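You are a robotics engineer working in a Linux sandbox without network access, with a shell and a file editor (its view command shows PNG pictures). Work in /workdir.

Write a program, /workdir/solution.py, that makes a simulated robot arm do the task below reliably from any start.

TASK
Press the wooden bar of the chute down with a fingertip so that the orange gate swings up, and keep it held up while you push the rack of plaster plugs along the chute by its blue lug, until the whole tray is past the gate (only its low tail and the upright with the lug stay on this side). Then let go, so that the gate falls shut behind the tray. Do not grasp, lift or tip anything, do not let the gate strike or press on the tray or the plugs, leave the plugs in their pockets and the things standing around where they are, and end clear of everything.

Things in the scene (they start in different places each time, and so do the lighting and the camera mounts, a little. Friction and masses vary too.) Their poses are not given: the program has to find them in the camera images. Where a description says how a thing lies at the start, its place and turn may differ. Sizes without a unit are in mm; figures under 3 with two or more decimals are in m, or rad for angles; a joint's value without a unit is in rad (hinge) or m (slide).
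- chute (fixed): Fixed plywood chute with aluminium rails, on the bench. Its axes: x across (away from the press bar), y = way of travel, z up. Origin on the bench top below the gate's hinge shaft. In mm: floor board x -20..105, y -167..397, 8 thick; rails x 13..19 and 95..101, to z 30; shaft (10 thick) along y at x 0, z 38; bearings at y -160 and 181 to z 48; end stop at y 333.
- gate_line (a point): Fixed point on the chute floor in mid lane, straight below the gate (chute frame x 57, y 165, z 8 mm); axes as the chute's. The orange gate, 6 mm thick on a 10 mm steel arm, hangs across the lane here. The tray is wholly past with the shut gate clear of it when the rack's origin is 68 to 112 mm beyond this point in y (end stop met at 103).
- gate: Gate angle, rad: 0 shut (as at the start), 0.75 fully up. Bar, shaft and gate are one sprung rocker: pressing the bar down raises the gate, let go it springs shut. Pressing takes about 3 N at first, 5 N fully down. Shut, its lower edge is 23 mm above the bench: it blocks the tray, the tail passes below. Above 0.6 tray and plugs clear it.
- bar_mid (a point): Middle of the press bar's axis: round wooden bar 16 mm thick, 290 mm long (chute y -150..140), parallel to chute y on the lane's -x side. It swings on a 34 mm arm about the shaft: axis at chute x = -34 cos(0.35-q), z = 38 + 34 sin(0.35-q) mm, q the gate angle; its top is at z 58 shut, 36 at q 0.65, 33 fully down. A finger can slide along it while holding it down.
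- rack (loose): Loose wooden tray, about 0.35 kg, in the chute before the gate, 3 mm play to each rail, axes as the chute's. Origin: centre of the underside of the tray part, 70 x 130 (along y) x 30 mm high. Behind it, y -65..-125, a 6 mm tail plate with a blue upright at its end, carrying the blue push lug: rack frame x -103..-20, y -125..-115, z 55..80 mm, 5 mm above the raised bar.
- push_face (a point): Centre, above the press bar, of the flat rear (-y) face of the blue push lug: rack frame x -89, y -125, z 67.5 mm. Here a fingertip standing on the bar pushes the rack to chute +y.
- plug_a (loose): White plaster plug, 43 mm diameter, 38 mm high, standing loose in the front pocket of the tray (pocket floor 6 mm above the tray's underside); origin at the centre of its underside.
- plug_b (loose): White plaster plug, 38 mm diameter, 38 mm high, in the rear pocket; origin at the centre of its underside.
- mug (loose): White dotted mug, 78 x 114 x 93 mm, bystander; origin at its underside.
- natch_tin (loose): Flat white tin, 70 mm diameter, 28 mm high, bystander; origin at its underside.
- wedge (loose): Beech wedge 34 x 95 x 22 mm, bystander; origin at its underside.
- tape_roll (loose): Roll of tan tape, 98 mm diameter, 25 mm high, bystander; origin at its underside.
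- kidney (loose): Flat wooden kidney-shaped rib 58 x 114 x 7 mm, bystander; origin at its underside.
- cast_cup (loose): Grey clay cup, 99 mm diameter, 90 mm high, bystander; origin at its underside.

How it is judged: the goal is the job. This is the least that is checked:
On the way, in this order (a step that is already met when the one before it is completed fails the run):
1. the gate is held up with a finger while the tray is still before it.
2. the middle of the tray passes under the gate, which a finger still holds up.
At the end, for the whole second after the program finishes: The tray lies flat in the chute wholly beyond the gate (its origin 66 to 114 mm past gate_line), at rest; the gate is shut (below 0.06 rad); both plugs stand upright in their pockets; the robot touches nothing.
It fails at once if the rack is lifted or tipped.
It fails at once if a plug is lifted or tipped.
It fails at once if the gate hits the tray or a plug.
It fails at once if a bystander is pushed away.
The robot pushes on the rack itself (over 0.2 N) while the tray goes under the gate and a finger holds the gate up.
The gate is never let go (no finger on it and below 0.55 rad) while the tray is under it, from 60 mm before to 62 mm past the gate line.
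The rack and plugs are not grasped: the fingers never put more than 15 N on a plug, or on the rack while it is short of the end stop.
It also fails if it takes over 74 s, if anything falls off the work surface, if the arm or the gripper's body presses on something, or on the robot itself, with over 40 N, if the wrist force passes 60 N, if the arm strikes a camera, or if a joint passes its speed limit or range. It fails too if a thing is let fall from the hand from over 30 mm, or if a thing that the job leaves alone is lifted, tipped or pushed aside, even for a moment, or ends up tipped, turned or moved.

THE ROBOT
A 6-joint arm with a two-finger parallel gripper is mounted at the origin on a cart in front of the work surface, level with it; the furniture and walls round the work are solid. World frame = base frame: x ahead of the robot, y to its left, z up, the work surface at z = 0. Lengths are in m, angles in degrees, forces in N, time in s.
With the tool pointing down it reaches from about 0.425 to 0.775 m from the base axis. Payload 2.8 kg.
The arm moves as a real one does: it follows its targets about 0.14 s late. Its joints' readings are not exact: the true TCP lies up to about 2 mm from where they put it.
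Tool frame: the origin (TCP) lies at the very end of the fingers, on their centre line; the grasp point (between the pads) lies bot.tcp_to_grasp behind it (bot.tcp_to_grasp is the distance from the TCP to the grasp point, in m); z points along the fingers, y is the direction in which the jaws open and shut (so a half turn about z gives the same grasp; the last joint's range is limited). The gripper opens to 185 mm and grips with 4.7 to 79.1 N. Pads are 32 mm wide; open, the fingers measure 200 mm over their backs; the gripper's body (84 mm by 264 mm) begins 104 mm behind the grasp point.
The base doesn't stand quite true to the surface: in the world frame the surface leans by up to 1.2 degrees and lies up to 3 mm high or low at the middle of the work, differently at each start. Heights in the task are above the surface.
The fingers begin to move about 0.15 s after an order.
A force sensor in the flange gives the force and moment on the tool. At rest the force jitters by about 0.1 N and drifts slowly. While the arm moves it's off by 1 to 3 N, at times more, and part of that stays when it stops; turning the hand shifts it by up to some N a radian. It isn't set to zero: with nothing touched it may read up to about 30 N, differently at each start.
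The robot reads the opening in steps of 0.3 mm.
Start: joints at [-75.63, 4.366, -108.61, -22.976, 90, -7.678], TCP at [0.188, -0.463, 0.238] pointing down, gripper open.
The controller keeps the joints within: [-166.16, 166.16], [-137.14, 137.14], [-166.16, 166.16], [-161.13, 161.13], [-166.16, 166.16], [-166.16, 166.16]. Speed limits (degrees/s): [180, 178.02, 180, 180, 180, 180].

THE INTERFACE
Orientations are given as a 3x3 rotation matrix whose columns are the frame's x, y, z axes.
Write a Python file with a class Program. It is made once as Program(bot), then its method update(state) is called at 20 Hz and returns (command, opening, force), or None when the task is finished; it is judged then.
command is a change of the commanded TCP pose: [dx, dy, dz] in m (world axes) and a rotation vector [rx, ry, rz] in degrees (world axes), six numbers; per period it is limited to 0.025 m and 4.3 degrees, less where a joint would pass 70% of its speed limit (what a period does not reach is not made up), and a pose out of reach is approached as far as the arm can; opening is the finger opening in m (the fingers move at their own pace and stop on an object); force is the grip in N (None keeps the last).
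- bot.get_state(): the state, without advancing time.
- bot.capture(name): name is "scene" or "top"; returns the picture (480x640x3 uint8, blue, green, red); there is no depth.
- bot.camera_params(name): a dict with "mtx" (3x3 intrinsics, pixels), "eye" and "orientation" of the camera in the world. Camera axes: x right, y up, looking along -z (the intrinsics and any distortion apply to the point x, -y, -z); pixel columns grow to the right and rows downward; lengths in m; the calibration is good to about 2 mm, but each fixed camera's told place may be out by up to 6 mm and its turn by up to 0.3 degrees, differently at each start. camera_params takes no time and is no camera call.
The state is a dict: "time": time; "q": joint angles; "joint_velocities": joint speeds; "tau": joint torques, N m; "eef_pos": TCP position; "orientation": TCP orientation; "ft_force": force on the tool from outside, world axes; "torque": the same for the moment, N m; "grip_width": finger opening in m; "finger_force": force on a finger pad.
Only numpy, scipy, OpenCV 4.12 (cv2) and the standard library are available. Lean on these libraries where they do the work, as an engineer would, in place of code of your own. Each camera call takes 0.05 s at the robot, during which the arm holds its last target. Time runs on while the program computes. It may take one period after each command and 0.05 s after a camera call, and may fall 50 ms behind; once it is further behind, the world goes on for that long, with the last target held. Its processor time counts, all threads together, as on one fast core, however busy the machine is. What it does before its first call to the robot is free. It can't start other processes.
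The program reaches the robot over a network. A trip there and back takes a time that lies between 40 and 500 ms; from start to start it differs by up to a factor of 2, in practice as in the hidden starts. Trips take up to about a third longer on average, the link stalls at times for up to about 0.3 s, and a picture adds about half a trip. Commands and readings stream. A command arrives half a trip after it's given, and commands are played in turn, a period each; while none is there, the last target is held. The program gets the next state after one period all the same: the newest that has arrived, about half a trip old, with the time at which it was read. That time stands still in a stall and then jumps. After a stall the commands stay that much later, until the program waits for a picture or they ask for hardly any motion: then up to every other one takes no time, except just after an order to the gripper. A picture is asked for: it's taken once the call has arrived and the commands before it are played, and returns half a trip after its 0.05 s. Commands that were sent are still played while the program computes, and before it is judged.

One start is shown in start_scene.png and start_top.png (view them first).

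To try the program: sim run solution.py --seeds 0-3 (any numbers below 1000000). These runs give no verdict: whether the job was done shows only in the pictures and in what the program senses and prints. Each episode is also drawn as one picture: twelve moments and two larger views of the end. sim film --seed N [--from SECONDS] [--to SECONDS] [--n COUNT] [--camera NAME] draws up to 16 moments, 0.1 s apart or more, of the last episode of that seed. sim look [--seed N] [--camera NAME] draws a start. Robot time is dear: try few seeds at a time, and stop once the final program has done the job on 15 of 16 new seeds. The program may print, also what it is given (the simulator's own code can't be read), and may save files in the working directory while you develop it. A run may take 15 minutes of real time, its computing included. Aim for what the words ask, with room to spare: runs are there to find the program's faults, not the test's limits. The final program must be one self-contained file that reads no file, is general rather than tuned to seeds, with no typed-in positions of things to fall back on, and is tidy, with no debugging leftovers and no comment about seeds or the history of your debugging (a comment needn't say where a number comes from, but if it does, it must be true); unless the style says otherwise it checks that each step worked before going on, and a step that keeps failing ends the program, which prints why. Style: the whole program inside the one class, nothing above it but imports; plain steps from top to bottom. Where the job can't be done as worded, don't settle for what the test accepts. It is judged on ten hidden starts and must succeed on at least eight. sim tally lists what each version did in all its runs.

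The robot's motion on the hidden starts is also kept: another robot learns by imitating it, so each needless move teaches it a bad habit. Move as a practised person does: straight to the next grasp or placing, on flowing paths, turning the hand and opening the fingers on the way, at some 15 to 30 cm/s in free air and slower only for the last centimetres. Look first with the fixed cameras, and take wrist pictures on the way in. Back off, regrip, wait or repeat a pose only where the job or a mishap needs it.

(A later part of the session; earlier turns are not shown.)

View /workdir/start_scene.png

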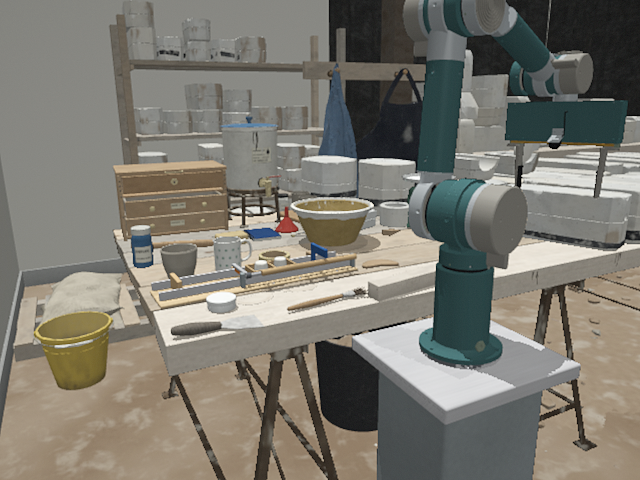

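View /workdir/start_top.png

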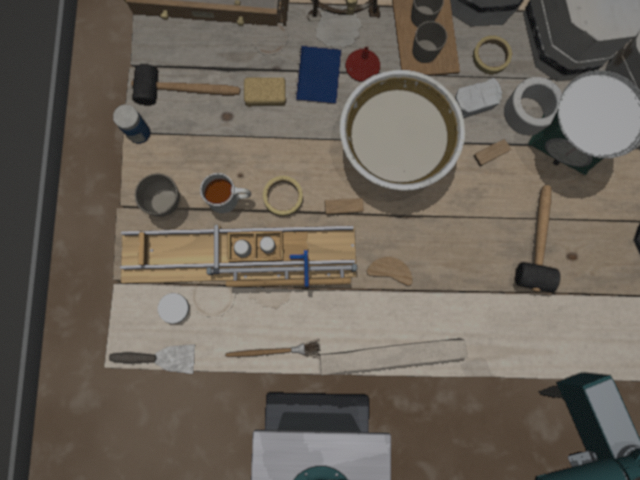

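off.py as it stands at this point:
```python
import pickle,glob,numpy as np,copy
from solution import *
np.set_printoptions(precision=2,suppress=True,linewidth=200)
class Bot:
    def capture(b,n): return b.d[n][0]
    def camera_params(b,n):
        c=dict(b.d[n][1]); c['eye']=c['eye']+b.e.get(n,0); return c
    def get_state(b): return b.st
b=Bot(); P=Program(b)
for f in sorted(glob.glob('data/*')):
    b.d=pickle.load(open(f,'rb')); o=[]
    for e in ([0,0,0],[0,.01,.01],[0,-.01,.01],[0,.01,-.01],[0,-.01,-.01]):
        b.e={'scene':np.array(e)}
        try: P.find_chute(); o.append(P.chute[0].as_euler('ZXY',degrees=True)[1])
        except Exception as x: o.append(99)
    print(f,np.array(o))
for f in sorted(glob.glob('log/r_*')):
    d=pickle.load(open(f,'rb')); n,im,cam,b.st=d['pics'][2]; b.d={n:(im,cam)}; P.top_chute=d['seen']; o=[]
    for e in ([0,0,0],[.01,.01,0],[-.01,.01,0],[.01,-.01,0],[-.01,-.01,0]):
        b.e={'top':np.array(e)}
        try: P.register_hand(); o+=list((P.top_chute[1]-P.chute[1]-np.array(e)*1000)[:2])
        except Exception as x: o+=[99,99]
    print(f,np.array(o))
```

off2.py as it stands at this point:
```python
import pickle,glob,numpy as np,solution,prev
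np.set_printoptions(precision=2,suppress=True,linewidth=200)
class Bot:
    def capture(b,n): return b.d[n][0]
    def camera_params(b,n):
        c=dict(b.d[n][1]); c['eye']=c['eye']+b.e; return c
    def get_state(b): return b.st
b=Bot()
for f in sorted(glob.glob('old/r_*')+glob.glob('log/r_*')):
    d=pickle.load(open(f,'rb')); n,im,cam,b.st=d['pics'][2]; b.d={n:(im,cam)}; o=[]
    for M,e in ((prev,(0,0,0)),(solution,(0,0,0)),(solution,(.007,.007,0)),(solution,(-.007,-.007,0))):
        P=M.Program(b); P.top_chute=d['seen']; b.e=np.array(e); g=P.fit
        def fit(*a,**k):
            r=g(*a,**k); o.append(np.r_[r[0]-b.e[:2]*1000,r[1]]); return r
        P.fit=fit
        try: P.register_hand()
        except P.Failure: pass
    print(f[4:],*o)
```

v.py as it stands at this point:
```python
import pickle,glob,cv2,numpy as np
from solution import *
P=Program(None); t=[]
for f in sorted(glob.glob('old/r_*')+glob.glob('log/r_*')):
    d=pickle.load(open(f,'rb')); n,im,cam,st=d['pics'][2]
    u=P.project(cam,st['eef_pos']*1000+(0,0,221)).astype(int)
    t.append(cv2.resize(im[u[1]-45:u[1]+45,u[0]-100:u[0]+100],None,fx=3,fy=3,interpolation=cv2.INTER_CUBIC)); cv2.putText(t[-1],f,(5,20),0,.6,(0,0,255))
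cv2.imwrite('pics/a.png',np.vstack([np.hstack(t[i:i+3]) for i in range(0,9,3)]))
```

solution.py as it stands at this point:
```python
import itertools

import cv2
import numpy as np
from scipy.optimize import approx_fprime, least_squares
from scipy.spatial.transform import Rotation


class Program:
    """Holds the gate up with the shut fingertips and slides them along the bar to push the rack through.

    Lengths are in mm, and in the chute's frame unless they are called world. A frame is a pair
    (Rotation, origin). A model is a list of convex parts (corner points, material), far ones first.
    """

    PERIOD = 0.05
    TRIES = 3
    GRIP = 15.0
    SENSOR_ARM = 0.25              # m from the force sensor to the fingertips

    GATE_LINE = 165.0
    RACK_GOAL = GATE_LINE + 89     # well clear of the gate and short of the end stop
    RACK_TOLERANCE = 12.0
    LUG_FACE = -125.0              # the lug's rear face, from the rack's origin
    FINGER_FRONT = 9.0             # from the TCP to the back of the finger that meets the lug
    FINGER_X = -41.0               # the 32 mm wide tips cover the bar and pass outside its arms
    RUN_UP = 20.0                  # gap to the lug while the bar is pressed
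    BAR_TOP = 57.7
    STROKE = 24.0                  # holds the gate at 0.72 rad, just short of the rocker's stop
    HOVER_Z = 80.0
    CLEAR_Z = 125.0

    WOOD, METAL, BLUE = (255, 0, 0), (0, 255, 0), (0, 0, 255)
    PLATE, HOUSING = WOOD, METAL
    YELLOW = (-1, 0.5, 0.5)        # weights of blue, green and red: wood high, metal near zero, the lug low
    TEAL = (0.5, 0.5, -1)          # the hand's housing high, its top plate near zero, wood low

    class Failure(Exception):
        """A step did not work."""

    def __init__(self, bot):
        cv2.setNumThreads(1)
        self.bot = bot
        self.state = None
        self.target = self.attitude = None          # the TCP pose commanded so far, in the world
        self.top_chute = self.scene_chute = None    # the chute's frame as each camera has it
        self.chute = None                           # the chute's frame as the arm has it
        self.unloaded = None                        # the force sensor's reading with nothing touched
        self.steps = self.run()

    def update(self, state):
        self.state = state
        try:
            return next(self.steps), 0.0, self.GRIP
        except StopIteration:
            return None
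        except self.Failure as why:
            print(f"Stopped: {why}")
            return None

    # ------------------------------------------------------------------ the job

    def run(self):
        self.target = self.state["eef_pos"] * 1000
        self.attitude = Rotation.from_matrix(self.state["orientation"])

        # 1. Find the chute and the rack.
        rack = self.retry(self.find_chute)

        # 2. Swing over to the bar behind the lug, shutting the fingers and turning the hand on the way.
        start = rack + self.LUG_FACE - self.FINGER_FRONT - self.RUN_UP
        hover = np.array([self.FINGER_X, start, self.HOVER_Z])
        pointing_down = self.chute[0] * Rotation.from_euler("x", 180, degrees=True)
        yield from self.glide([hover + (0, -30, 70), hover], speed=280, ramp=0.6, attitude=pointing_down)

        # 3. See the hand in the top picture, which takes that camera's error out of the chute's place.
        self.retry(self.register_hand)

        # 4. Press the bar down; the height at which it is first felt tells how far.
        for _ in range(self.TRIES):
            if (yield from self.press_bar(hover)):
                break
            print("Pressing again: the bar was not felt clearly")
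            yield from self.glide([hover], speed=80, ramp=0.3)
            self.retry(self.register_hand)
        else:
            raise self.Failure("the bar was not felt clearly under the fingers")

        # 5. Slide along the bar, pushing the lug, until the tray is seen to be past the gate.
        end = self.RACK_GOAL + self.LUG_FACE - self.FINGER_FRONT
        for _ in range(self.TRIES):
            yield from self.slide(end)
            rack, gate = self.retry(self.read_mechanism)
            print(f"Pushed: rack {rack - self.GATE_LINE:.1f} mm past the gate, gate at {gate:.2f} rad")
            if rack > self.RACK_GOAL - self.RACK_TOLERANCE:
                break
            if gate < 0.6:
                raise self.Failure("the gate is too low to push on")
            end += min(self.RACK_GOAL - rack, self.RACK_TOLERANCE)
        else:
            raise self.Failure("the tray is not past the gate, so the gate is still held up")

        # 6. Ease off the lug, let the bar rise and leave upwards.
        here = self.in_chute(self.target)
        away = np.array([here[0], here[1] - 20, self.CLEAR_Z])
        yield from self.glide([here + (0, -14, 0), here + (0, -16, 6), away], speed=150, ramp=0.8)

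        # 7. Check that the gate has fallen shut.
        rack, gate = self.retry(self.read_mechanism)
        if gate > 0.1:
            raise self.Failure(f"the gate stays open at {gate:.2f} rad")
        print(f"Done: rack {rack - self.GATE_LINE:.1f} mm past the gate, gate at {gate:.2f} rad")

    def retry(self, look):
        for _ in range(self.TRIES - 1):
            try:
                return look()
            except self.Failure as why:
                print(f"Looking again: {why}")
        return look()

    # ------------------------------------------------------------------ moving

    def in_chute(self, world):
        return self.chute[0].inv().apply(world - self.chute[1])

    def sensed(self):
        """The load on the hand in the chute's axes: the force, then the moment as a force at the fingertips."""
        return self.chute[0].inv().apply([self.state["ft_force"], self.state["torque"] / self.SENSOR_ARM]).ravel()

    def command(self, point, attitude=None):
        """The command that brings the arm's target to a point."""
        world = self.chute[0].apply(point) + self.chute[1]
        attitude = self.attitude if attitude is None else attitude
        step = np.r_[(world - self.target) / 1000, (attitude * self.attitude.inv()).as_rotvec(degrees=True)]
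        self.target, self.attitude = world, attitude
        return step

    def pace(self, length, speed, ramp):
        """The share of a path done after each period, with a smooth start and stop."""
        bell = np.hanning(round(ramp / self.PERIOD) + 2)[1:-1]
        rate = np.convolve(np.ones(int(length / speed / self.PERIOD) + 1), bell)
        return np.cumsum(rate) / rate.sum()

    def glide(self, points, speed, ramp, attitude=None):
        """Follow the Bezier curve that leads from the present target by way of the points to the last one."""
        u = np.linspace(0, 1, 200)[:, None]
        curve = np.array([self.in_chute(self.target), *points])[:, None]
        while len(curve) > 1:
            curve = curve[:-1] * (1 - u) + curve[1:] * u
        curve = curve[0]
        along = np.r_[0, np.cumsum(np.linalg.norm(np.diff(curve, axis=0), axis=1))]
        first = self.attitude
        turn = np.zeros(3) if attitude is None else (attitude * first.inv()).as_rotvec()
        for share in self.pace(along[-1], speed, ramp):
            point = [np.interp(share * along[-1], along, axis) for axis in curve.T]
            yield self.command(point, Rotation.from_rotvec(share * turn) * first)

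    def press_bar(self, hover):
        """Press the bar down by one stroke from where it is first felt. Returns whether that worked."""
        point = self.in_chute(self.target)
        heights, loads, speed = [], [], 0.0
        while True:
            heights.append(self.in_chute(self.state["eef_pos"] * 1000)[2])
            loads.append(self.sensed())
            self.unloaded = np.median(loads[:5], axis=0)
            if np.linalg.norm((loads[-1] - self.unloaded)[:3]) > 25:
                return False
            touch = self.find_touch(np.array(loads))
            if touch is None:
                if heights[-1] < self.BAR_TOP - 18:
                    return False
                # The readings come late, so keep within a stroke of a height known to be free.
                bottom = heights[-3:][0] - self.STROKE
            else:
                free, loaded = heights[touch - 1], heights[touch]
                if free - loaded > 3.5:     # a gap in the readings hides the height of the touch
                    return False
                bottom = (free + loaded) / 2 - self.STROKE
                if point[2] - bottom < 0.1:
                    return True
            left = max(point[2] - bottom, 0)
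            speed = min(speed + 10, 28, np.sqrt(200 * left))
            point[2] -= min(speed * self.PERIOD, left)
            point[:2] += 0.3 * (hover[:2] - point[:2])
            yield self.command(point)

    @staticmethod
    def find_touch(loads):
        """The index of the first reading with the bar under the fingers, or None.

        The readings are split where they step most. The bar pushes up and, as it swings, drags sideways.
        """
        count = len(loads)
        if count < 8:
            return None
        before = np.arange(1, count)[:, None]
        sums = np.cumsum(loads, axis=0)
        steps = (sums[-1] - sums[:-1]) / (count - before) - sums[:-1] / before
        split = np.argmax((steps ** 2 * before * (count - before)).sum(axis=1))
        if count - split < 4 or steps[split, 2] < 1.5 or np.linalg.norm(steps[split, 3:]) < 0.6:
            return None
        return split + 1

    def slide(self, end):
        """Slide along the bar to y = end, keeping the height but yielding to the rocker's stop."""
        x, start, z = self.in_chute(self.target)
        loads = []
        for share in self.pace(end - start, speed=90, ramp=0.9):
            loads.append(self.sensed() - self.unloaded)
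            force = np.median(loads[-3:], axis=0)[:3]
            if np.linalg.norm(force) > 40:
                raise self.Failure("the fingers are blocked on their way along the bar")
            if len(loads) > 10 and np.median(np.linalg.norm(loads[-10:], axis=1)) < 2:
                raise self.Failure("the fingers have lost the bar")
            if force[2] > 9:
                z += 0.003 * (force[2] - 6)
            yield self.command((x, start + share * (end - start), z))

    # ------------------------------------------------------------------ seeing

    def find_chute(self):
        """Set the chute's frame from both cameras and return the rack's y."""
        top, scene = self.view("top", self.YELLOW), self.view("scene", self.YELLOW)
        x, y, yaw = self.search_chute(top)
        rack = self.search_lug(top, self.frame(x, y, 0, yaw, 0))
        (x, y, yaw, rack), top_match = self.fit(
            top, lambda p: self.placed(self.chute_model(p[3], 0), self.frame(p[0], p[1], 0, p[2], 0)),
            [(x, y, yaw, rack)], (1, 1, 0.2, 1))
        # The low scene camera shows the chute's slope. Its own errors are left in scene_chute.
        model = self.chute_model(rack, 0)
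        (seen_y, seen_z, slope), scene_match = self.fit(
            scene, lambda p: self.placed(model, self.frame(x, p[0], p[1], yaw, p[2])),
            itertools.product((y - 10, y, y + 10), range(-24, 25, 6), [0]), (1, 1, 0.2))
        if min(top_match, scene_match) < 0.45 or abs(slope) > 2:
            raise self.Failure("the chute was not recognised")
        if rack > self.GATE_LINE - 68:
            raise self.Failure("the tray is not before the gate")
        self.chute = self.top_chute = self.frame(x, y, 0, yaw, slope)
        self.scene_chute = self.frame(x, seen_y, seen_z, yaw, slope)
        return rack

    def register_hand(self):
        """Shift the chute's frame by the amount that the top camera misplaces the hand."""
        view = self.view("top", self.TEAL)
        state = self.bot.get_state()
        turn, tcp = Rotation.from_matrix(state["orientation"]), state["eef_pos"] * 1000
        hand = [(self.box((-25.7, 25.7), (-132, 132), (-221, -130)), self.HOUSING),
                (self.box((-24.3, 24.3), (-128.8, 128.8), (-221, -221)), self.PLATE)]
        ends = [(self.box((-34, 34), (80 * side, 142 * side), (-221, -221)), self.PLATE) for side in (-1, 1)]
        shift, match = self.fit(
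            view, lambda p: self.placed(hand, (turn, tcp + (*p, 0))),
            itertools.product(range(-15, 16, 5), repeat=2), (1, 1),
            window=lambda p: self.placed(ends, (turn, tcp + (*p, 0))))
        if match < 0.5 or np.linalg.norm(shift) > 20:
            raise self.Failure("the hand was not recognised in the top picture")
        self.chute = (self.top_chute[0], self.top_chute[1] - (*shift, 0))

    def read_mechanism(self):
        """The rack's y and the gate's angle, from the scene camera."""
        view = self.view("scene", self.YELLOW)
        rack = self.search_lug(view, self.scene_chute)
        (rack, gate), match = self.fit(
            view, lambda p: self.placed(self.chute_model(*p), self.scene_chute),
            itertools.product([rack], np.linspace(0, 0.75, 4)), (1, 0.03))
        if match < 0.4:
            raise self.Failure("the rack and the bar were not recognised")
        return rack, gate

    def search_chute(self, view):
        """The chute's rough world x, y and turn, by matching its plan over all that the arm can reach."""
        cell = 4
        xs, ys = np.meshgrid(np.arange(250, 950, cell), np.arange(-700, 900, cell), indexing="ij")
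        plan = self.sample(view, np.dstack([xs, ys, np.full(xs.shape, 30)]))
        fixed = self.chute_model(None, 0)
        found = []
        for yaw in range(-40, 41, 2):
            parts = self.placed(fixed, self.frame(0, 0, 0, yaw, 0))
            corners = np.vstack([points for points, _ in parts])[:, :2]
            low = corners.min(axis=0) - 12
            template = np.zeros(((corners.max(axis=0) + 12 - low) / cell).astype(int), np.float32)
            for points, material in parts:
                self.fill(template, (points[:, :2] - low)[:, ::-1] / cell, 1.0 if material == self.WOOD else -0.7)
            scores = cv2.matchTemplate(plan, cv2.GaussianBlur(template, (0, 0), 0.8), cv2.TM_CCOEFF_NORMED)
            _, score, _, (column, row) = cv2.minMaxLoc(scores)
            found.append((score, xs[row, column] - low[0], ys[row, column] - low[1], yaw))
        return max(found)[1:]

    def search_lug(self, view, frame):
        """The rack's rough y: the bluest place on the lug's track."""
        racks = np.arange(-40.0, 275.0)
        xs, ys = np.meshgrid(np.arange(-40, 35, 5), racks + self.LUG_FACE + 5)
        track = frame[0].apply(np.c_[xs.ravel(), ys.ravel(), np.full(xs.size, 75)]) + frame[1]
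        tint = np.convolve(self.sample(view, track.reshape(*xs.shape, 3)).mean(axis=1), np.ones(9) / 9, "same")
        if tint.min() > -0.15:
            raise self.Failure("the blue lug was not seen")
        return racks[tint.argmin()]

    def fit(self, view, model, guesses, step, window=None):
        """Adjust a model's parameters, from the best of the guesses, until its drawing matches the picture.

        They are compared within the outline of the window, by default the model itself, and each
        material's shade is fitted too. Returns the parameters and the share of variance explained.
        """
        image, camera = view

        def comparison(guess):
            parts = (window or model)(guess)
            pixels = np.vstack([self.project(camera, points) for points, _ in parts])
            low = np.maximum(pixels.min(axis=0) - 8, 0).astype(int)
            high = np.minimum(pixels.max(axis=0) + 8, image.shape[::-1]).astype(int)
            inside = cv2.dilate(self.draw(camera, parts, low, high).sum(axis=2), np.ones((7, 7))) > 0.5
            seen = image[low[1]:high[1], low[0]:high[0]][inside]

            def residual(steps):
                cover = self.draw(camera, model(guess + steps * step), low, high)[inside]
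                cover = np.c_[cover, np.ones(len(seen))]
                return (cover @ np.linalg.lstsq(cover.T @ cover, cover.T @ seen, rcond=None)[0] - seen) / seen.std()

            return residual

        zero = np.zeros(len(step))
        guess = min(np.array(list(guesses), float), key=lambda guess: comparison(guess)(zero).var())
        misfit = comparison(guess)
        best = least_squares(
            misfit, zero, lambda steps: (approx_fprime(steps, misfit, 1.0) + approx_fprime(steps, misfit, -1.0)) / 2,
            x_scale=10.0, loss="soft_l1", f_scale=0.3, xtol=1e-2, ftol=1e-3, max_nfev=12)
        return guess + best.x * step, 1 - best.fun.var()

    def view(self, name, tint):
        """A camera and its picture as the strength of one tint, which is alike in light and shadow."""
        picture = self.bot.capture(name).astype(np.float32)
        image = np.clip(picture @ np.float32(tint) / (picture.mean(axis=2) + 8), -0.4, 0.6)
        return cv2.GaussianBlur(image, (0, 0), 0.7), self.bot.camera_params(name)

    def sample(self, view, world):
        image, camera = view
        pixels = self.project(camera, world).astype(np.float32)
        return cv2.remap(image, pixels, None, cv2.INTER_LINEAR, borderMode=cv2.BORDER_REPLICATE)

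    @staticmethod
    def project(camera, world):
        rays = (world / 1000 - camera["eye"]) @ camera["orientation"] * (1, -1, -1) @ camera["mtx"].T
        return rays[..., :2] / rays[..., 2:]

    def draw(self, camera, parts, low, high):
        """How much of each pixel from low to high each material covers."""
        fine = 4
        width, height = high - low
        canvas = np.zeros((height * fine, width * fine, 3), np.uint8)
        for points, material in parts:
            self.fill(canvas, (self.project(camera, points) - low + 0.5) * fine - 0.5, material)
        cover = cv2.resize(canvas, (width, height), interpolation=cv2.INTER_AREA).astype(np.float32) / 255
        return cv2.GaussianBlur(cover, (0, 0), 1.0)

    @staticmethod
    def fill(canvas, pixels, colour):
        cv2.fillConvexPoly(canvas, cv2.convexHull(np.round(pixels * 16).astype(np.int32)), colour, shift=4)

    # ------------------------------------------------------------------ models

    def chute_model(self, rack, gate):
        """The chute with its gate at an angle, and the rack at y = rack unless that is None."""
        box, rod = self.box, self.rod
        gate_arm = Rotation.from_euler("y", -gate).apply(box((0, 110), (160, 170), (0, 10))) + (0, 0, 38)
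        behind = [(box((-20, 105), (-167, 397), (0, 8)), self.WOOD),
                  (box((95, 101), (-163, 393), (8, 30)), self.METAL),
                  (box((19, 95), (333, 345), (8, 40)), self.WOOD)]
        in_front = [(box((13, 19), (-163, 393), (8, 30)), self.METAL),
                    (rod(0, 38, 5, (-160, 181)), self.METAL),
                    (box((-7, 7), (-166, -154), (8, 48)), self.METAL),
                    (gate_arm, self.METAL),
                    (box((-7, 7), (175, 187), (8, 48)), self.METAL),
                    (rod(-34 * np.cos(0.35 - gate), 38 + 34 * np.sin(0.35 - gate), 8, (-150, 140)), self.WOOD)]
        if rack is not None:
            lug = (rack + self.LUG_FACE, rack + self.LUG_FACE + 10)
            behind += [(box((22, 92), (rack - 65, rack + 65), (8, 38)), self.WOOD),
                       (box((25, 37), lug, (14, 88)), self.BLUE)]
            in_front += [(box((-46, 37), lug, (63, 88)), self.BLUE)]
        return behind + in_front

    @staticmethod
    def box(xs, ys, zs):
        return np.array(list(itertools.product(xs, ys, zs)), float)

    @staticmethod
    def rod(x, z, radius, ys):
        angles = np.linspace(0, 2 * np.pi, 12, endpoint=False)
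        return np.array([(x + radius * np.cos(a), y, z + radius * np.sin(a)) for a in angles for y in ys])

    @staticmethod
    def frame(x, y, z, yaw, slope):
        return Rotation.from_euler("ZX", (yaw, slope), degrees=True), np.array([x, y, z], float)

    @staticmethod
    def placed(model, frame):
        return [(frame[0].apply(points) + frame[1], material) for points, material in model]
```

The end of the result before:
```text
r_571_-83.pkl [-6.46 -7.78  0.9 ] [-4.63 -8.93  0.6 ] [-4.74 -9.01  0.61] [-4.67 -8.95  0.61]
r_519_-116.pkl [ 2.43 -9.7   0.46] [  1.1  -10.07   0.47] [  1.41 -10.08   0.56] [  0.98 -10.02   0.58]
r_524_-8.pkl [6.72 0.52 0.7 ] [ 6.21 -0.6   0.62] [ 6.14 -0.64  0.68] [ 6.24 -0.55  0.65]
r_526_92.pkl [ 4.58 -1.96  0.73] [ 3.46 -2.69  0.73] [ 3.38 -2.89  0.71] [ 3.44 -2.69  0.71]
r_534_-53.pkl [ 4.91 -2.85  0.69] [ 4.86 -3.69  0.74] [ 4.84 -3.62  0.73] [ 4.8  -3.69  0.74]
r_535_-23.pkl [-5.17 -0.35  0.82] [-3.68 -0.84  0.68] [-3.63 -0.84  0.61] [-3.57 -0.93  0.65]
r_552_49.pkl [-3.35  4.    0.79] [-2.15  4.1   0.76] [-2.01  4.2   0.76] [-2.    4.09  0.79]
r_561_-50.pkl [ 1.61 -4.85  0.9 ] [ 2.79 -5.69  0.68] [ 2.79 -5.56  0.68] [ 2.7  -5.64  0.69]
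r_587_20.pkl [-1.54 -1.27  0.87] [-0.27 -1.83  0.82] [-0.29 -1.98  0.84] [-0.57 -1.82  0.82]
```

```bash
cd /workdir; python3 - <<'E'
s=open('solution.py').read()
def rep(a,b):
    global s
    assert s.count(a)==1,a
    s=s.replace(a,b)
rep("""view = self.view("top", self.TEAL)""","""view = self.view("top", self.shade_and_teal)""")
s=s.replace("self.YELLOW)","self.yellowness)")
a=s.index("    def view("); b=s.index("    def sample(")
s=s[:a]+'''    def view(self, name, feature):
        image = feature(self.bot.capture(name).astype(np.float32) + 8)
        return cv2.GaussianBlur(image, (0, 0), 0.7), self.bot.camera_params(name)

    @staticmethod
    def yellowness(picture):
        """Wood is high, metal near zero and the lug low, in light and shadow alike."""
        blue, green, red = cv2.split(picture)
        return np.clip(((red + green) / 2 - blue) / picture.mean(axis=2), -0.4, 0.6)

    @staticmethod
    def shade_and_teal(picture):
        """Two channels that show the hand's dark teal housing: the first is sharper, the second ignores shadows."""
        blue, green, red = cv2.split(picture)
        shade = picture.mean(axis=2)
        return np.dstack([np.log(shade), ((blue + green) / 2 - red) / shade])

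'''+s[b:]
a=s.index("    YELLOW = "); b=s.index("\n    class Failure")
s=s[:a]+s[b:]
rep("image.shape[::-1]","image.shape[1::-1]")
rep("""                return (cover @ np.linalg.lstsq(cover.T @ cover, cover.T @ seen, rcond=None)[0] - seen) / seen.std()
""","""                shades = np.linalg.lstsq(cover.T @ cover, cover.T @ seen, rcond=None)[0]
                return ((cover @ shades - seen) / seen.std(axis=0)).ravel()
""")
open('solution.py','w').write(s)
E
sed -i 's/(solution,(-.007,-.007,0))/(solution,(-.007,-.007,0)),(solution,(.05,0,0)),(solution,(-.045,.04,0))/' off2.py; OMP_NUM_THREADS=1 python3 off2.py; OMP_NUM_THREADS=1 python3 off.py | head -8
```

```text
r_571_-83.pkl [-6.46 -7.78  0.9 ] [-5.87 -8.23  0.69] [-5.9  -8.27  0.71] [-5.87 -8.13  0.7 ] [-60.27  -1.06   0.16] [ 40.89 -24.45   0.15]
r_519_-116.pkl [ 2.43 -9.7   0.46] [ 1.9  -9.71  0.44] [ 2.06 -9.63  0.38] [ 1.89 -9.83  0.4 ] [-59.24   4.94   0.21] [ 48.54 -59.26   0.2 ]
r_524_-8.pkl [6.72 0.52 0.7 ] [6.46 0.37 0.67] [6.43 0.36 0.71] [6.44 0.36 0.69] [-66.23  -4.58   0.28] [ 55.73 -13.09   0.2 ]
r_526_92.pkl [ 4.58 -1.96  0.73] [ 3.95 -2.25  0.72] [ 3.82 -2.29  0.71] [ 3.92 -2.28  0.7 ] [-64.2   10.52   0.13] [ 48.76 -15.86   0.22]
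r_534_-53.pkl [ 4.91 -2.85  0.69] [ 4.66 -3.47  0.74] [ 4.67 -3.39  0.72] [ 4.7  -3.38  0.73] [-68.11 -14.43   0.12] [ 51.26 -19.36   0.37]
r_535_-23.pkl [-5.17 -0.35  0.82] [-4.58 -0.68  0.72] [-4.44 -0.68  0.72] [-4.46 -0.68  0.72] [-50.    -5.     0.11] [36.1  -7.38  0.19]
r_552_49.pkl [-3.35  4.    0.79] [-2.84  4.05  0.77] [-2.88  4.02  0.76] [-2.92  4.03  0.76] [-56.3   31.29   0.17] [ 49.94 -25.     0.09]
r_561_-50.pkl [ 1.61 -4.85  0.9 ] [ 1.81 -5.02  0.77] [ 1.79 -4.96  0.77] [ 1.79 -4.94  0.77] [-39.96  56.94   0.2 ] [ 48.64 -14.74   0.24]
r_587_20.pkl [-1.54 -1.27  0.87] [-1.18 -1.6   0.84] [-1.21 -1.65  0.85] [-1.23 -1.62  0.85] [-50.87   1.14   0.13] [ 47.06 -12.08   0.4 ]
data/000_899.pkl [0.8  0.82 0.83 0.8  0.8 ]
data/001_928.pkl [0.24 0.24 0.24 0.2  0.2 ]
data/002_931.pkl [1.02 1.   1.   1.05 1.05]
data/003_933.pkl [0.34 0.34 0.33 0.29 0.33]
data/004_934.pkl [-0.42 -0.41 -0.41 -0.4  -0.4 ]
data/005_965.pkl [0.11 0.1  0.09 0.08 0.09]
data/006_968.pkl [1.09 1.1  1.1  1.1  1.1 ]
data/007_962.pkl [0.77 0.76 0.76 0.75 0.78]
```

```bash
cd /workdir; sed -i 's/if match < 0.5 or np/if match < 0.25 or np/' solution.py; sim run solution.py --seeds 111-111 | grep -v drawn; sim run solution.py --seeds 200-207 | grep -v -e printed
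```

```text
seed 111: ran (13.43 s, 0.4 s of it while the program computed)
  peaks (forces smoothed over 0.04 s; joint_speed as a share of its limit): {'wrist_N': 9.97, 'joint_speed': 0.2}
  printed:
    Pushed: rack 92.0 mm past the gate, gate at 0.75 rad
    Done: rack 91.6 mm past the gate, gate at 0.01 rad
1 run
seed 200: ran (13.6 s, 0.41 s of it while the program computed)
  peaks (forces smoothed over 0.04 s; joint_speed as a share of its limit): {'wrist_N': 9.65, 'joint_speed': 0.19}
    Pushed: rack 87.4 mm past the gate, gate at 0.72 rad
    Done: rack 88.2 mm past the gate, gate at 0.03 rad
seed 201: ran (13.37 s, 0.53 s of it while the program computed)
  peaks (forces smoothed over 0.04 s; joint_speed as a share of its limit): {'wrist_N': 12.1, 'joint_speed': 0.19}
    Pushed: rack 90.6 mm past the gate, gate at 0.77 rad
    Done: rack 91.2 mm past the gate, gate at 0.02 rad
seed 202: ran (13.43 s, 0.34 s of it while the program computed)
  peaks (forces smoothed over 0.04 s; joint_speed as a share of its limit): {'wrist_N': 8.27, 'joint_speed': 0.18}
    Pushed: rack 90.0 mm past the gate, gate at 0.75 rad
    Done: rack 90.1 mm past the gate, gate at -0.00 rad
seed 203: ran (13.91 s, 0.56 s of it while the program computed)
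  peaks (forces smoothed over 0.04 s; joint_speed as a share of its limit): {'wrist_N': 9.01, 'joint_speed': 0.2}
    Pushed: rack 89.2 mm past the gate, gate at 0.74 rad
    Done: rack 90.7 mm past the gate, gate at -0.01 rad
seed 204: ran (13.53 s, 0.45 s of it while the program computed)
  peaks (forces smoothed over 0.04 s; joint_speed as a share of its limit): {'wrist_N': 7.04, 'joint_speed': 0.21}
    Pushed: rack 88.0 mm past the gate, gate at 0.68 rad
    Done: rack 88.5 mm past the gate, gate at 0.01 rad
seed 205: ran (12.69 s, 0.42 s of it while the program computed)
  peaks (forces smoothed over 0.04 s; joint_speed as a share of its limit): {'wrist_N': 14.12, 'joint_speed': 0.19}
    Pushed: rack 88.7 mm past the gate, gate at 0.73 rad
    Done: rack 89.6 mm past the gate, gate at 0.01 rad
seed 206: ran (13.72 s, 0.51 s of it while the program computed)
  peaks (forces smoothed over 0.04 s; joint_speed as a share of its limit): {'wrist_N': 8.74, 'joint_speed': 0.21}
    Pushed: rack 87.9 mm past the gate, gate at 0.70 rad
    Done: rack 88.5 mm past the gate, gate at 0.02 rad
seed 207: ran (13.07 s, 0.39 s of it while the program computed)
  peaks (forces smoothed over 0.04 s; joint_speed as a share of its limit): {'wrist_N': 11.41, 'joint_speed': 0.19}
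    Pushed: rack 89.7 mm past the gate, gate at 0.71 rad
    Done: rack 89.1 mm past the gate, gate at -0.01 rad
seed 200 drawn, picture: /workdir/pics/film_43_200.png
seed 201 drawn, picture: /workdir/pics/film_43_201.png
seed 202 drawn, picture: /workdir/pics/film_43_202.png
seed 203 drawn, picture: /workdir/pics/film_43_203.png
seed 204 drawn, picture: /workdir/pics/film_43_204.png
seed 205 drawn, picture: /workdir/pics/film_43_205.png
seed 206 drawn, picture: /workdir/pics/film_43_206.png
seed 207 drawn, picture: /workdir/pics/film_43_207.png
8 run
```

```bash
cd /workdir; sim run solution.py --seeds 208-215 | grep -v -e printed -e drawn; python3 - <<'E'
import cv2,numpy as np,glob
t=[]
for k in range(200,216):
    im=cv2.imread(glob.glob(f'pics/film_*_{k}.png')[0]); t.append(np.hstack([im[815:1015,90:420],cv2.resize(im[850:983,730:950],(330,200),interpolation=cv2.INTER_CUBIC)]))
t+=[t[0]*0]*2
cv2.imwrite('pics/a.png',np.vstack([np.hstack(t[i:i+3]) for i in range(0,18,3)]))
E
sim tally solution.py; sed -n '122,$p' solution.py
```

View /workdir/pics/a.png

```text
seed 208: ran (13.77 s, 0.35 s of it while the program computed)
  peaks (forces smoothed over 0.04 s; joint_speed as a share of its limit): {'wrist_N': 8.06, 'joint_speed': 0.2}
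    Pushed: rack 86.8 mm past the gate, gate at 0.74 rad
    Done: rack 87.1 mm past the gate, gate at 0.00 rad
seed 209: ran (13.48 s, 0.46 s of it while the program computed)
  peaks (forces smoothed over 0.04 s; joint_speed as a share of its limit): {'wrist_N': 8.58, 'joint_speed': 0.2}
    Pushed: rack 86.9 mm past the gate, gate at 0.71 rad
    Done: rack 87.8 mm past the gate, gate at -0.01 rad
seed 210: ran (13.6 s, 0.51 s of it while the program computed)
  peaks (forces smoothed over 0.04 s; joint_speed as a share of its limit): {'wrist_N': 7.44, 'joint_speed': 0.2}
    Pushed: rack 86.9 mm past the gate, gate at 0.70 rad
    Done: rack 87.1 mm past the gate, gate at 0.01 rad
seed 211: ran (13.68 s, 0.33 s of it while the program computed)
  peaks (forces smoothed over 0.04 s; joint_speed as a share of its limit): {'wrist_N': 8.26, 'joint_speed': 0.19}
    Pushed: rack 89.0 mm past the gate, gate at 0.72 rad
    Done: rack 89.3 mm past the gate, gate at -0.00 rad
seed 212: ran (13.39 s, 0.53 s of it while the program computed)
  peaks (forces smoothed over 0.04 s; joint_speed as a share of its limit): {'wrist_N': 9.81, 'joint_speed': 0.19}
    Pushed: rack 89.8 mm past the gate, gate at 0.73 rad
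    Done: rack 89.5 mm past the gate, gate at 0.02 rad
seed 213: ran (13.17 s, 0.6 s of it while the program computed)
  peaks (forces smoothed over 0.04 s; joint_speed as a share of its limit): {'wrist_N': 11.78, 'joint_speed': 0.23}
    Pushed: rack 88.2 mm past the gate, gate at 0.78 rad
    Done: rack 88.7 mm past the gate, gate at 0.02 rad
seed 214: ran (13.69 s, 0.49 s of it while the program computed)
  peaks (forces smoothed over 0.04 s; joint_speed as a share of its limit): {'wrist_N': 8.01, 'joint_speed': 0.21}
    Pushed: rack 90.0 mm past the gate, gate at 0.72 rad
    Done: rack 89.2 mm past the gate, gate at 0.02 rad
seed 215: ran (12.69 s, 0.49 s of it while the program computed)
  peaks (forces smoothed over 0.04 s; joint_speed as a share of its limit): {'wrist_N': 9.03, 'joint_speed': 0.19}
    Pushed: rack 87.0 mm past the gate, gate at 0.70 rad
    Done: rack 87.1 mm past the gate, gate at -0.02 rad
8 run
version 1, probe.py: 8 runs, on seeds 0-7; peak wrist force 0 N, highest fall 0 mm, largest shift of a thing to be left alone 0 mm
version 2, exp1.py: 1 runs, on seeds 3; peak wrist force 43 N, highest fall 0 mm, largest shift of a thing to be left alone 0 mm
version 3, dev.py: 2 runs, on seeds 0-1; peak wrist force 28 N, highest fall 0 mm, largest shift of a thing to be left alone 0 mm
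version 4, dev.py: 4 runs, on seeds 2,4-6; peak wrist force 29 N, highest fall 0 mm, largest shift of a thing to be left alone 0 mm
version 5, solution.py: 16 runs, on seeds 100-115; peak wrist force 20 N, highest fall 0 mm, largest shift of a thing to be left alone 0 mm
version 6, dev.py: 1 runs, on seeds 102; peak wrist force 11 N, highest fall 0 mm, largest shift of a thing to be left alone 0 mm
version 7, dev.py: 2 runs, on seeds 111,114; peak wrist force 19 N, highest fall 0 mm, largest shift of a thing to be left alone 0 mm
version 8, solution.py as it stands: 17 runs, on seeds 111,200-215; peak wrist force 14 N, highest fall 0 mm, largest shift of a thing to be left alone 0 mm
    def in_chute(self, world):
        return self.chute[0].inv().apply(world - self.chute[1])

    def sensed(self):
        """The load on the hand in the chute's axes: the force, then the moment as a force at the fingertips."""
        return self.chute[0].inv().apply([self.state["ft_force"], self.state["torque"] / self.SENSOR_ARM]).ravel()

    def command(self, point, attitude=None):
        """The command that brings the arm's target to a point."""
        world = self.chute[0].apply(point) + self.chute[1]
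        attitude = self.attitude if attitude is None else attitude
        step = np.r_[(world - self.target) / 1000, (attitude * self.attitude.inv()).as_rotvec(degrees=True)]
        self.target, self.attitude = world, attitude
        return step

    def pace(self, length, speed, ramp):
        """The share of a path done after each period, with a smooth start and stop."""
        bell = np.hanning(round(ramp / self.PERIOD) + 2)[1:-1]
        rate = np.convolve(np.ones(int(length / speed / self.PERIOD) + 1), bell)
        return np.cumsum(rate) / rate.sum()

    def glide(self, points, speed, ramp, attitude=None):
        """Follow the Bezier curve that leads from the present target by way of the points to the last one."""
        u = np.linspace(0, 1, 200)[:, None]
        curve = np.array([self.in_chute(self.target), *points])[:, None]
        while len(curve) > 1:
            curve = curve[:-1] * (1 - u) + curve[1:] * u
        curve = curve[0]
        along = np.r_[0, np.cumsum(np.linalg.norm(np.diff(curve, axis=0), axis=1))]
        first = self.attitude
        turn = np.zeros(3) if attitude is None else (attitude * first.inv()).as_rotvec()
        for share in self.pace(along[-1], speed, ramp):
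            point = [np.interp(share * along[-1], along, axis) for axis in curve.T]
            yield self.command(point, Rotation.from_rotvec(share * turn) * first)

    def press_bar(self, hover):
        """Press the bar down by one stroke from where it is first felt. Returns whether that worked."""
        point = self.in_chute(self.target)
        heights, loads, speed = [], [], 0.0
        while True:
            heights.append(self.in_chute(self.state["eef_pos"] * 1000)[2])
            loads.append(self.sensed())
            self.unloaded = np.median(loads[:5], axis=0)
            if np.linalg.norm((loads[-1] - self.unloaded)[:3]) > 25:
                return False
            touch = self.find_touch(np.array(loads))
            if touch is None:
                if heights[-1] < self.BAR_TOP - 18:
                    return False
                # The readings come late, so keep within a stroke of a height known to be free.
                bottom = heights[-3:][0] - self.STROKE
            else:
                free, loaded = heights[touch - 1], heights[touch]
                if free - loaded > 3.5:     # a gap in the readings hides the height of the touch
                    return False
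                bottom = (free + loaded) / 2 - self.STROKE
                if point[2] - bottom < 0.1:
                    return True
            left = max(point[2] - bottom, 0)
            speed = min(speed + 10, 28, np.sqrt(200 * left))
            point[2] -= min(speed * self.PERIOD, left)
            point[:2] += 0.3 * (hover[:2] - point[:2])
            yield self.command(point)

    @staticmethod
    def find_touch(loads):
        """The index of the first reading with the bar under the fingers, or None.

        The readings are split where they step most. The bar pushes up and, as it swings, drags sideways.
        """
        count = len(loads)
        if count < 8:
            return None
        before = np.arange(1, count)[:, None]
        sums = np.cumsum(loads, axis=0)
        steps = (sums[-1] - sums[:-1]) / (count - before) - sums[:-1] / before
        split = np.argmax((steps ** 2 * before * (count - before)).sum(axis=1))
        if count - split < 4 or steps[split, 2] < 1.5 or np.linalg.norm(steps[split, 3:]) < 0.6:
            return None
        return split + 1

    def slide(self, end):
        """Slide along the bar to y = end, keeping the height but yielding to the rocker's stop."""
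        x, start, z = self.in_chute(self.target)
        loads = []
        for share in self.pace(end - start, speed=90, ramp=0.9):
            loads.append(self.sensed() - self.unloaded)
            force = np.median(loads[-3:], axis=0)[:3]
            if np.linalg.norm(force) > 40:
                raise self.Failure("the fingers are blocked on their way along the bar")
            if len(loads) > 10 and np.median(np.linalg.norm(loads[-10:], axis=1)) < 2:
                raise self.Failure("the fingers have lost the bar")
            if force[2] > 9:
                z += 0.003 * (force[2] - 6)
            yield self.command((x, start + share * (end - start), z))

    # ------------------------------------------------------------------ seeing

    def find_chute(self):
        """Set the chute's frame from both cameras and return the rack's y."""
        top, scene = self.view("top", self.yellowness), self.view("scene", self.yellowness)
        x, y, yaw = self.search_chute(top)
        rack = self.search_lug(top, self.frame(x, y, 0, yaw, 0))
        (x, y, yaw, rack), top_match = self.fit(
            top, lambda p: self.placed(self.chute_model(p[3], 0), self.frame(p[0], p[1], 0, p[2], 0)),
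            [(x, y, yaw, rack)], (1, 1, 0.2, 1))
        # The low scene camera shows the chute's slope. Its own errors are left in scene_chute.
        model = self.chute_model(rack, 0)
        (seen_y, seen_z, slope), scene_match = self.fit(
            scene, lambda p: self.placed(model, self.frame(x, p[0], p[1], yaw, p[2])),
            itertools.product((y - 10, y, y + 10), range(-24, 25, 6), [0]), (1, 1, 0.2))
        if min(top_match, scene_match) < 0.45 or abs(slope) > 2:
            raise self.Failure("the chute was not recognised")
        if rack > self.GATE_LINE - 68:
            raise self.Failure("the tray is not before the gate")
        self.chute = self.top_chute = self.frame(x, y, 0, yaw, slope)
        self.scene_chute = self.frame(x, seen_y, seen_z, yaw, slope)
        return rack

    def register_hand(self):
        """Shift the chute's frame by the amount that the top camera misplaces the hand."""
        view = self.view("top", self.shade_and_teal)
        state = self.bot.get_state()
        turn, tcp = Rotation.from_matrix(state["orientation"]), state["eef_pos"] * 1000
        hand = [(self.box((-25.7, 25.7), (-132, 132), (-221, -130)), self.HOUSING),
                (self.box((-24.3, 24.3), (-128.8, 128.8), (-221, -221)), self.PLATE)]
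        ends = [(self.box((-34, 34), (80 * side, 142 * side), (-221, -221)), self.PLATE) for side in (-1, 1)]
        shift, match = self.fit(
            view, lambda p: self.placed(hand, (turn, tcp + (*p, 0))),
            itertools.product(range(-15, 16, 5), repeat=2), (1, 1),
            window=lambda p: self.placed(ends, (turn, tcp + (*p, 0))))
        if match < 0.25 or np.linalg.norm(shift) > 20:
            raise self.Failure("the hand was not recognised in the top picture")
        self.chute = (self.top_chute[0], self.top_chute[1] - (*shift, 0))

    def read_mechanism(self):
        """The rack's y and the gate's angle, from the scene camera."""
        view = self.view("scene", self.yellowness)
        rack = self.search_lug(view, self.scene_chute)
        (rack, gate), match = self.fit(
            view, lambda p: self.placed(self.chute_model(*p), self.scene_chute),
            itertools.product([rack], np.linspace(0, 0.75, 4)), (1, 0.03))
        if match < 0.4:
            raise self.Failure("the rack and the bar were not recognised")
        return rack, gate

    def search_chute(self, view):
        """The chute's rough world x, y and turn, by matching its plan over all that the arm can reach."""
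        cell = 4
        xs, ys = np.meshgrid(np.arange(250, 950, cell), np.arange(-700, 900, cell), indexing="ij")
        plan = self.sample(view, np.dstack([xs, ys, np.full(xs.shape, 30)]))
        fixed = self.chute_model(None, 0)
        found = []
        for yaw in range(-40, 41, 2):
            parts = self.placed(fixed, self.frame(0, 0, 0, yaw, 0))
            corners = np.vstack([points for points, _ in parts])[:, :2]
            low = corners.min(axis=0) - 12
            template = np.zeros(((corners.max(axis=0) + 12 - low) / cell).astype(int), np.float32)
            for points, material in parts:
                self.fill(template, (points[:, :2] - low)[:, ::-1] / cell, 1.0 if material == self.WOOD else -0.7)
            scores = cv2.matchTemplate(plan, cv2.GaussianBlur(template, (0, 0), 0.8), cv2.TM_CCOEFF_NORMED)
            _, score, _, (column, row) = cv2.minMaxLoc(scores)
            found.append((score, xs[row, column] - low[0], ys[row, column] - low[1], yaw))
        return max(found)[1:]

    def search_lug(self, view, frame):
        """The rack's rough y: the bluest place on the lug's track."""
        racks = np.arange(-40.0, 275.0)
        xs, ys = np.meshgrid(np.arange(-40, 35, 5), racks + self.LUG_FACE + 5)
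        track = frame[0].apply(np.c_[xs.ravel(), ys.ravel(), np.full(xs.size, 75)]) + frame[1]
        tint = np.convolve(self.sample(view, track.reshape(*xs.shape, 3)).mean(axis=1), np.ones(9) / 9, "same")
        if tint.min() > -0.15:
            raise self.Failure("the blue lug was not seen")
        return racks[tint.argmin()]

    def fit(self, view, model, guesses, step, window=None):
        """Adjust a model's parameters, from the best of the guesses, until its drawing matches the picture.

        They are compared within the outline of the window, by default the model itself, and each
        material's shade is fitted too. Returns the parameters and the share of variance explained.
        """
        image, camera = view

        def comparison(guess):
            parts = (window or model)(guess)
            pixels = np.vstack([self.project(camera, points) for points, _ in parts])
            low = np.maximum(pixels.min(axis=0) - 8, 0).astype(int)
            high = np.minimum(pixels.max(axis=0) + 8, image.shape[1::-1]).astype(int)
            inside = cv2.dilate(self.draw(camera, parts, low, high).sum(axis=2), np.ones((7, 7))) > 0.5
            seen = image[low[1]:high[1], low[0]:high[0]][inside]

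            def residual(steps):
                cover = self.draw(camera, model(guess + steps * step), low, high)[inside]
                cover = np.c_[cover, np.ones(len(seen))]
                shades = np.linalg.lstsq(cover.T @ cover, cover.T @ seen, rcond=None)[0]
                return ((cover @ shades - seen) / seen.std(axis=0)).ravel()

            return residual

        zero = np.zeros(len(step))
        guess = min(np.array(list(guesses), float), key=lambda guess: comparison(guess)(zero).var())
        misfit = comparison(guess)
        best = least_squares(
            misfit, zero, lambda steps: (approx_fprime(steps, misfit, 1.0) + approx_fprime(steps, misfit, -1.0)) / 2,
            x_scale=10.0, loss="soft_l1", f_scale=0.3, xtol=1e-2, ftol=1e-3, max_nfev=12)
        return guess + best.x * step, 1 - best.fun.var()

    def view(self, name, feature):
        image = feature(self.bot.capture(name).astype(np.float32) + 8)
        return cv2.GaussianBlur(image, (0, 0), 0.7), self.bot.camera_params(name)

    @staticmethod
    def yellowness(picture):
        """Wood is high, metal near zero and the lug low, in light and shadow alike."""
        blue, green, red = cv2.split(picture)
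        return np.clip(((red + green) / 2 - blue) / picture.mean(axis=2), -0.4, 0.6)

    @staticmethod
    def shade_and_teal(picture):
        """Two channels that show the hand's dark teal housing: the first is sharper, the second ignores shadows."""
        blue, green, red = cv2.split(picture)
        shade = picture.mean(axis=2)
        return np.dstack([np.log(shade), ((blue + green) / 2 - red) / shade])

    def sample(self, view, world):
        image, camera = view
        pixels = self.project(camera, world).astype(np.float32)
        return cv2.remap(image, pixels, None, cv2.INTER_LINEAR, borderMode=cv2.BORDER_REPLICATE)

    @staticmethod
    def project(camera, world):
        rays = (world / 1000 - camera["eye"]) @ camera["orientation"] * (1, -1, -1) @ camera["mtx"].T
        return rays[..., :2] / rays[..., 2:]

    def draw(self, camera, parts, low, high):
        """How much of each pixel from low to high each material covers."""
        fine = 4
        width, height = high - low
        canvas = np.zeros((height * fine, width * fine, 3), np.uint8)
        for points, material in parts:
            self.fill(canvas, (self.project(camera, points) - low + 0.5) * fine - 0.5, material)
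        cover = cv2.resize(canvas, (width, height), interpolation=cv2.INTER_AREA).astype(np.float32) / 255
        return cv2.GaussianBlur(cover, (0, 0), 1.0)

    @staticmethod
    def fill(canvas, pixels, colour):
        cv2.fillConvexPoly(canvas, cv2.convexHull(np.round(pixels * 16).astype(np.int32)), colour, shift=4)

    # ------------------------------------------------------------------ models

    def chute_model(self, rack, gate):
        """The chute with its gate at an angle, and the rack at y = rack unless that is None."""
        box, rod = self.box, self.rod
        gate_arm = Rotation.from_euler("y", -gate).apply(box((0, 110), (160, 170), (0, 10))) + (0, 0, 38)
        behind = [(box((-20, 105), (-167, 397), (0, 8)), self.WOOD),
                  (box((95, 101), (-163, 393), (8, 30)), self.METAL),
                  (box((19, 95), (333, 345), (8, 40)), self.WOOD)]
        in_front = [(box((13, 19), (-163, 393), (8, 30)), self.METAL),
                    (rod(0, 38, 5, (-160, 181)), self.METAL),
                    (box((-7, 7), (-166, -154), (8, 48)), self.METAL),
                    (gate_arm, self.METAL),
                    (box((-7, 7), (175, 187), (8, 48)), self.METAL),
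                    (rod(-34 * np.cos(0.35 - gate), 38 + 34 * np.sin(0.35 - gate), 8, (-150, 140)), self.WOOD)]
        if rack is not None:
            lug = (rack + self.LUG_FACE, rack + self.LUG_FACE + 10)
            behind += [(box((22, 92), (rack - 65, rack + 65), (8, 38)), self.WOOD),
                       (box((25, 37), lug, (14, 88)), self.BLUE)]
            in_front += [(box((-46, 37), lug, (63, 88)), self.BLUE)]
        return behind + in_front

    @staticmethod
    def box(xs, ys, zs):
        return np.array(list(itertools.product(xs, ys, zs)), float)

    @staticmethod
    def rod(x, z, radius, ys):
        angles = np.linspace(0, 2 * np.pi, 12, endpoint=False)
        return np.array([(x + radius * np.cos(a), y, z + radius * np.sin(a)) for a in angles for y in ys])

    @staticmethod
    def frame(x, y, z, yaw, slope):
        return Rotation.from_euler("ZX", (yaw, slope), degrees=True), np.array([x, y, z], float)

    @staticmethod
    def placed(model, frame):
        return [(frame[0].apply(points) + frame[1], material) for points, material in model]
```

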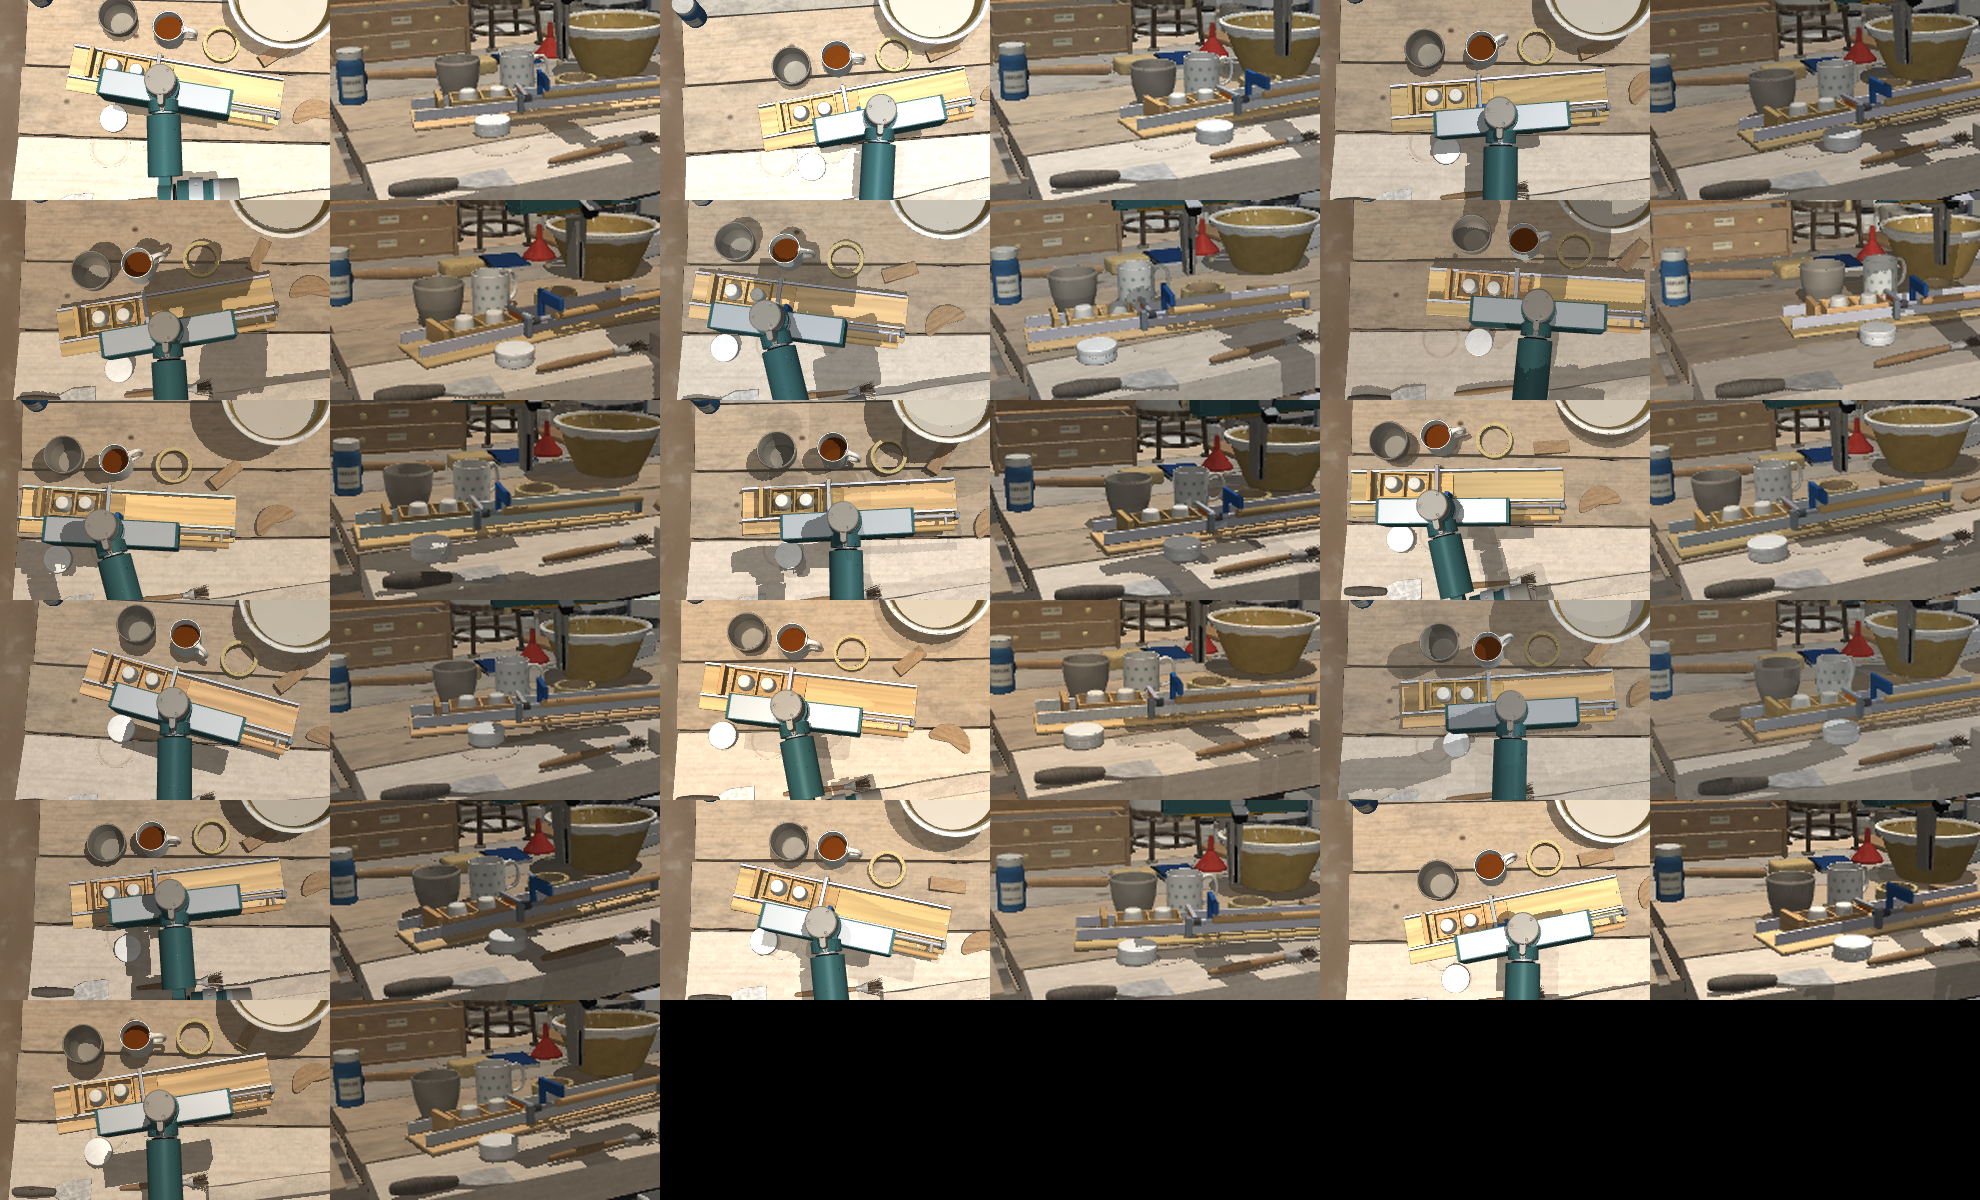

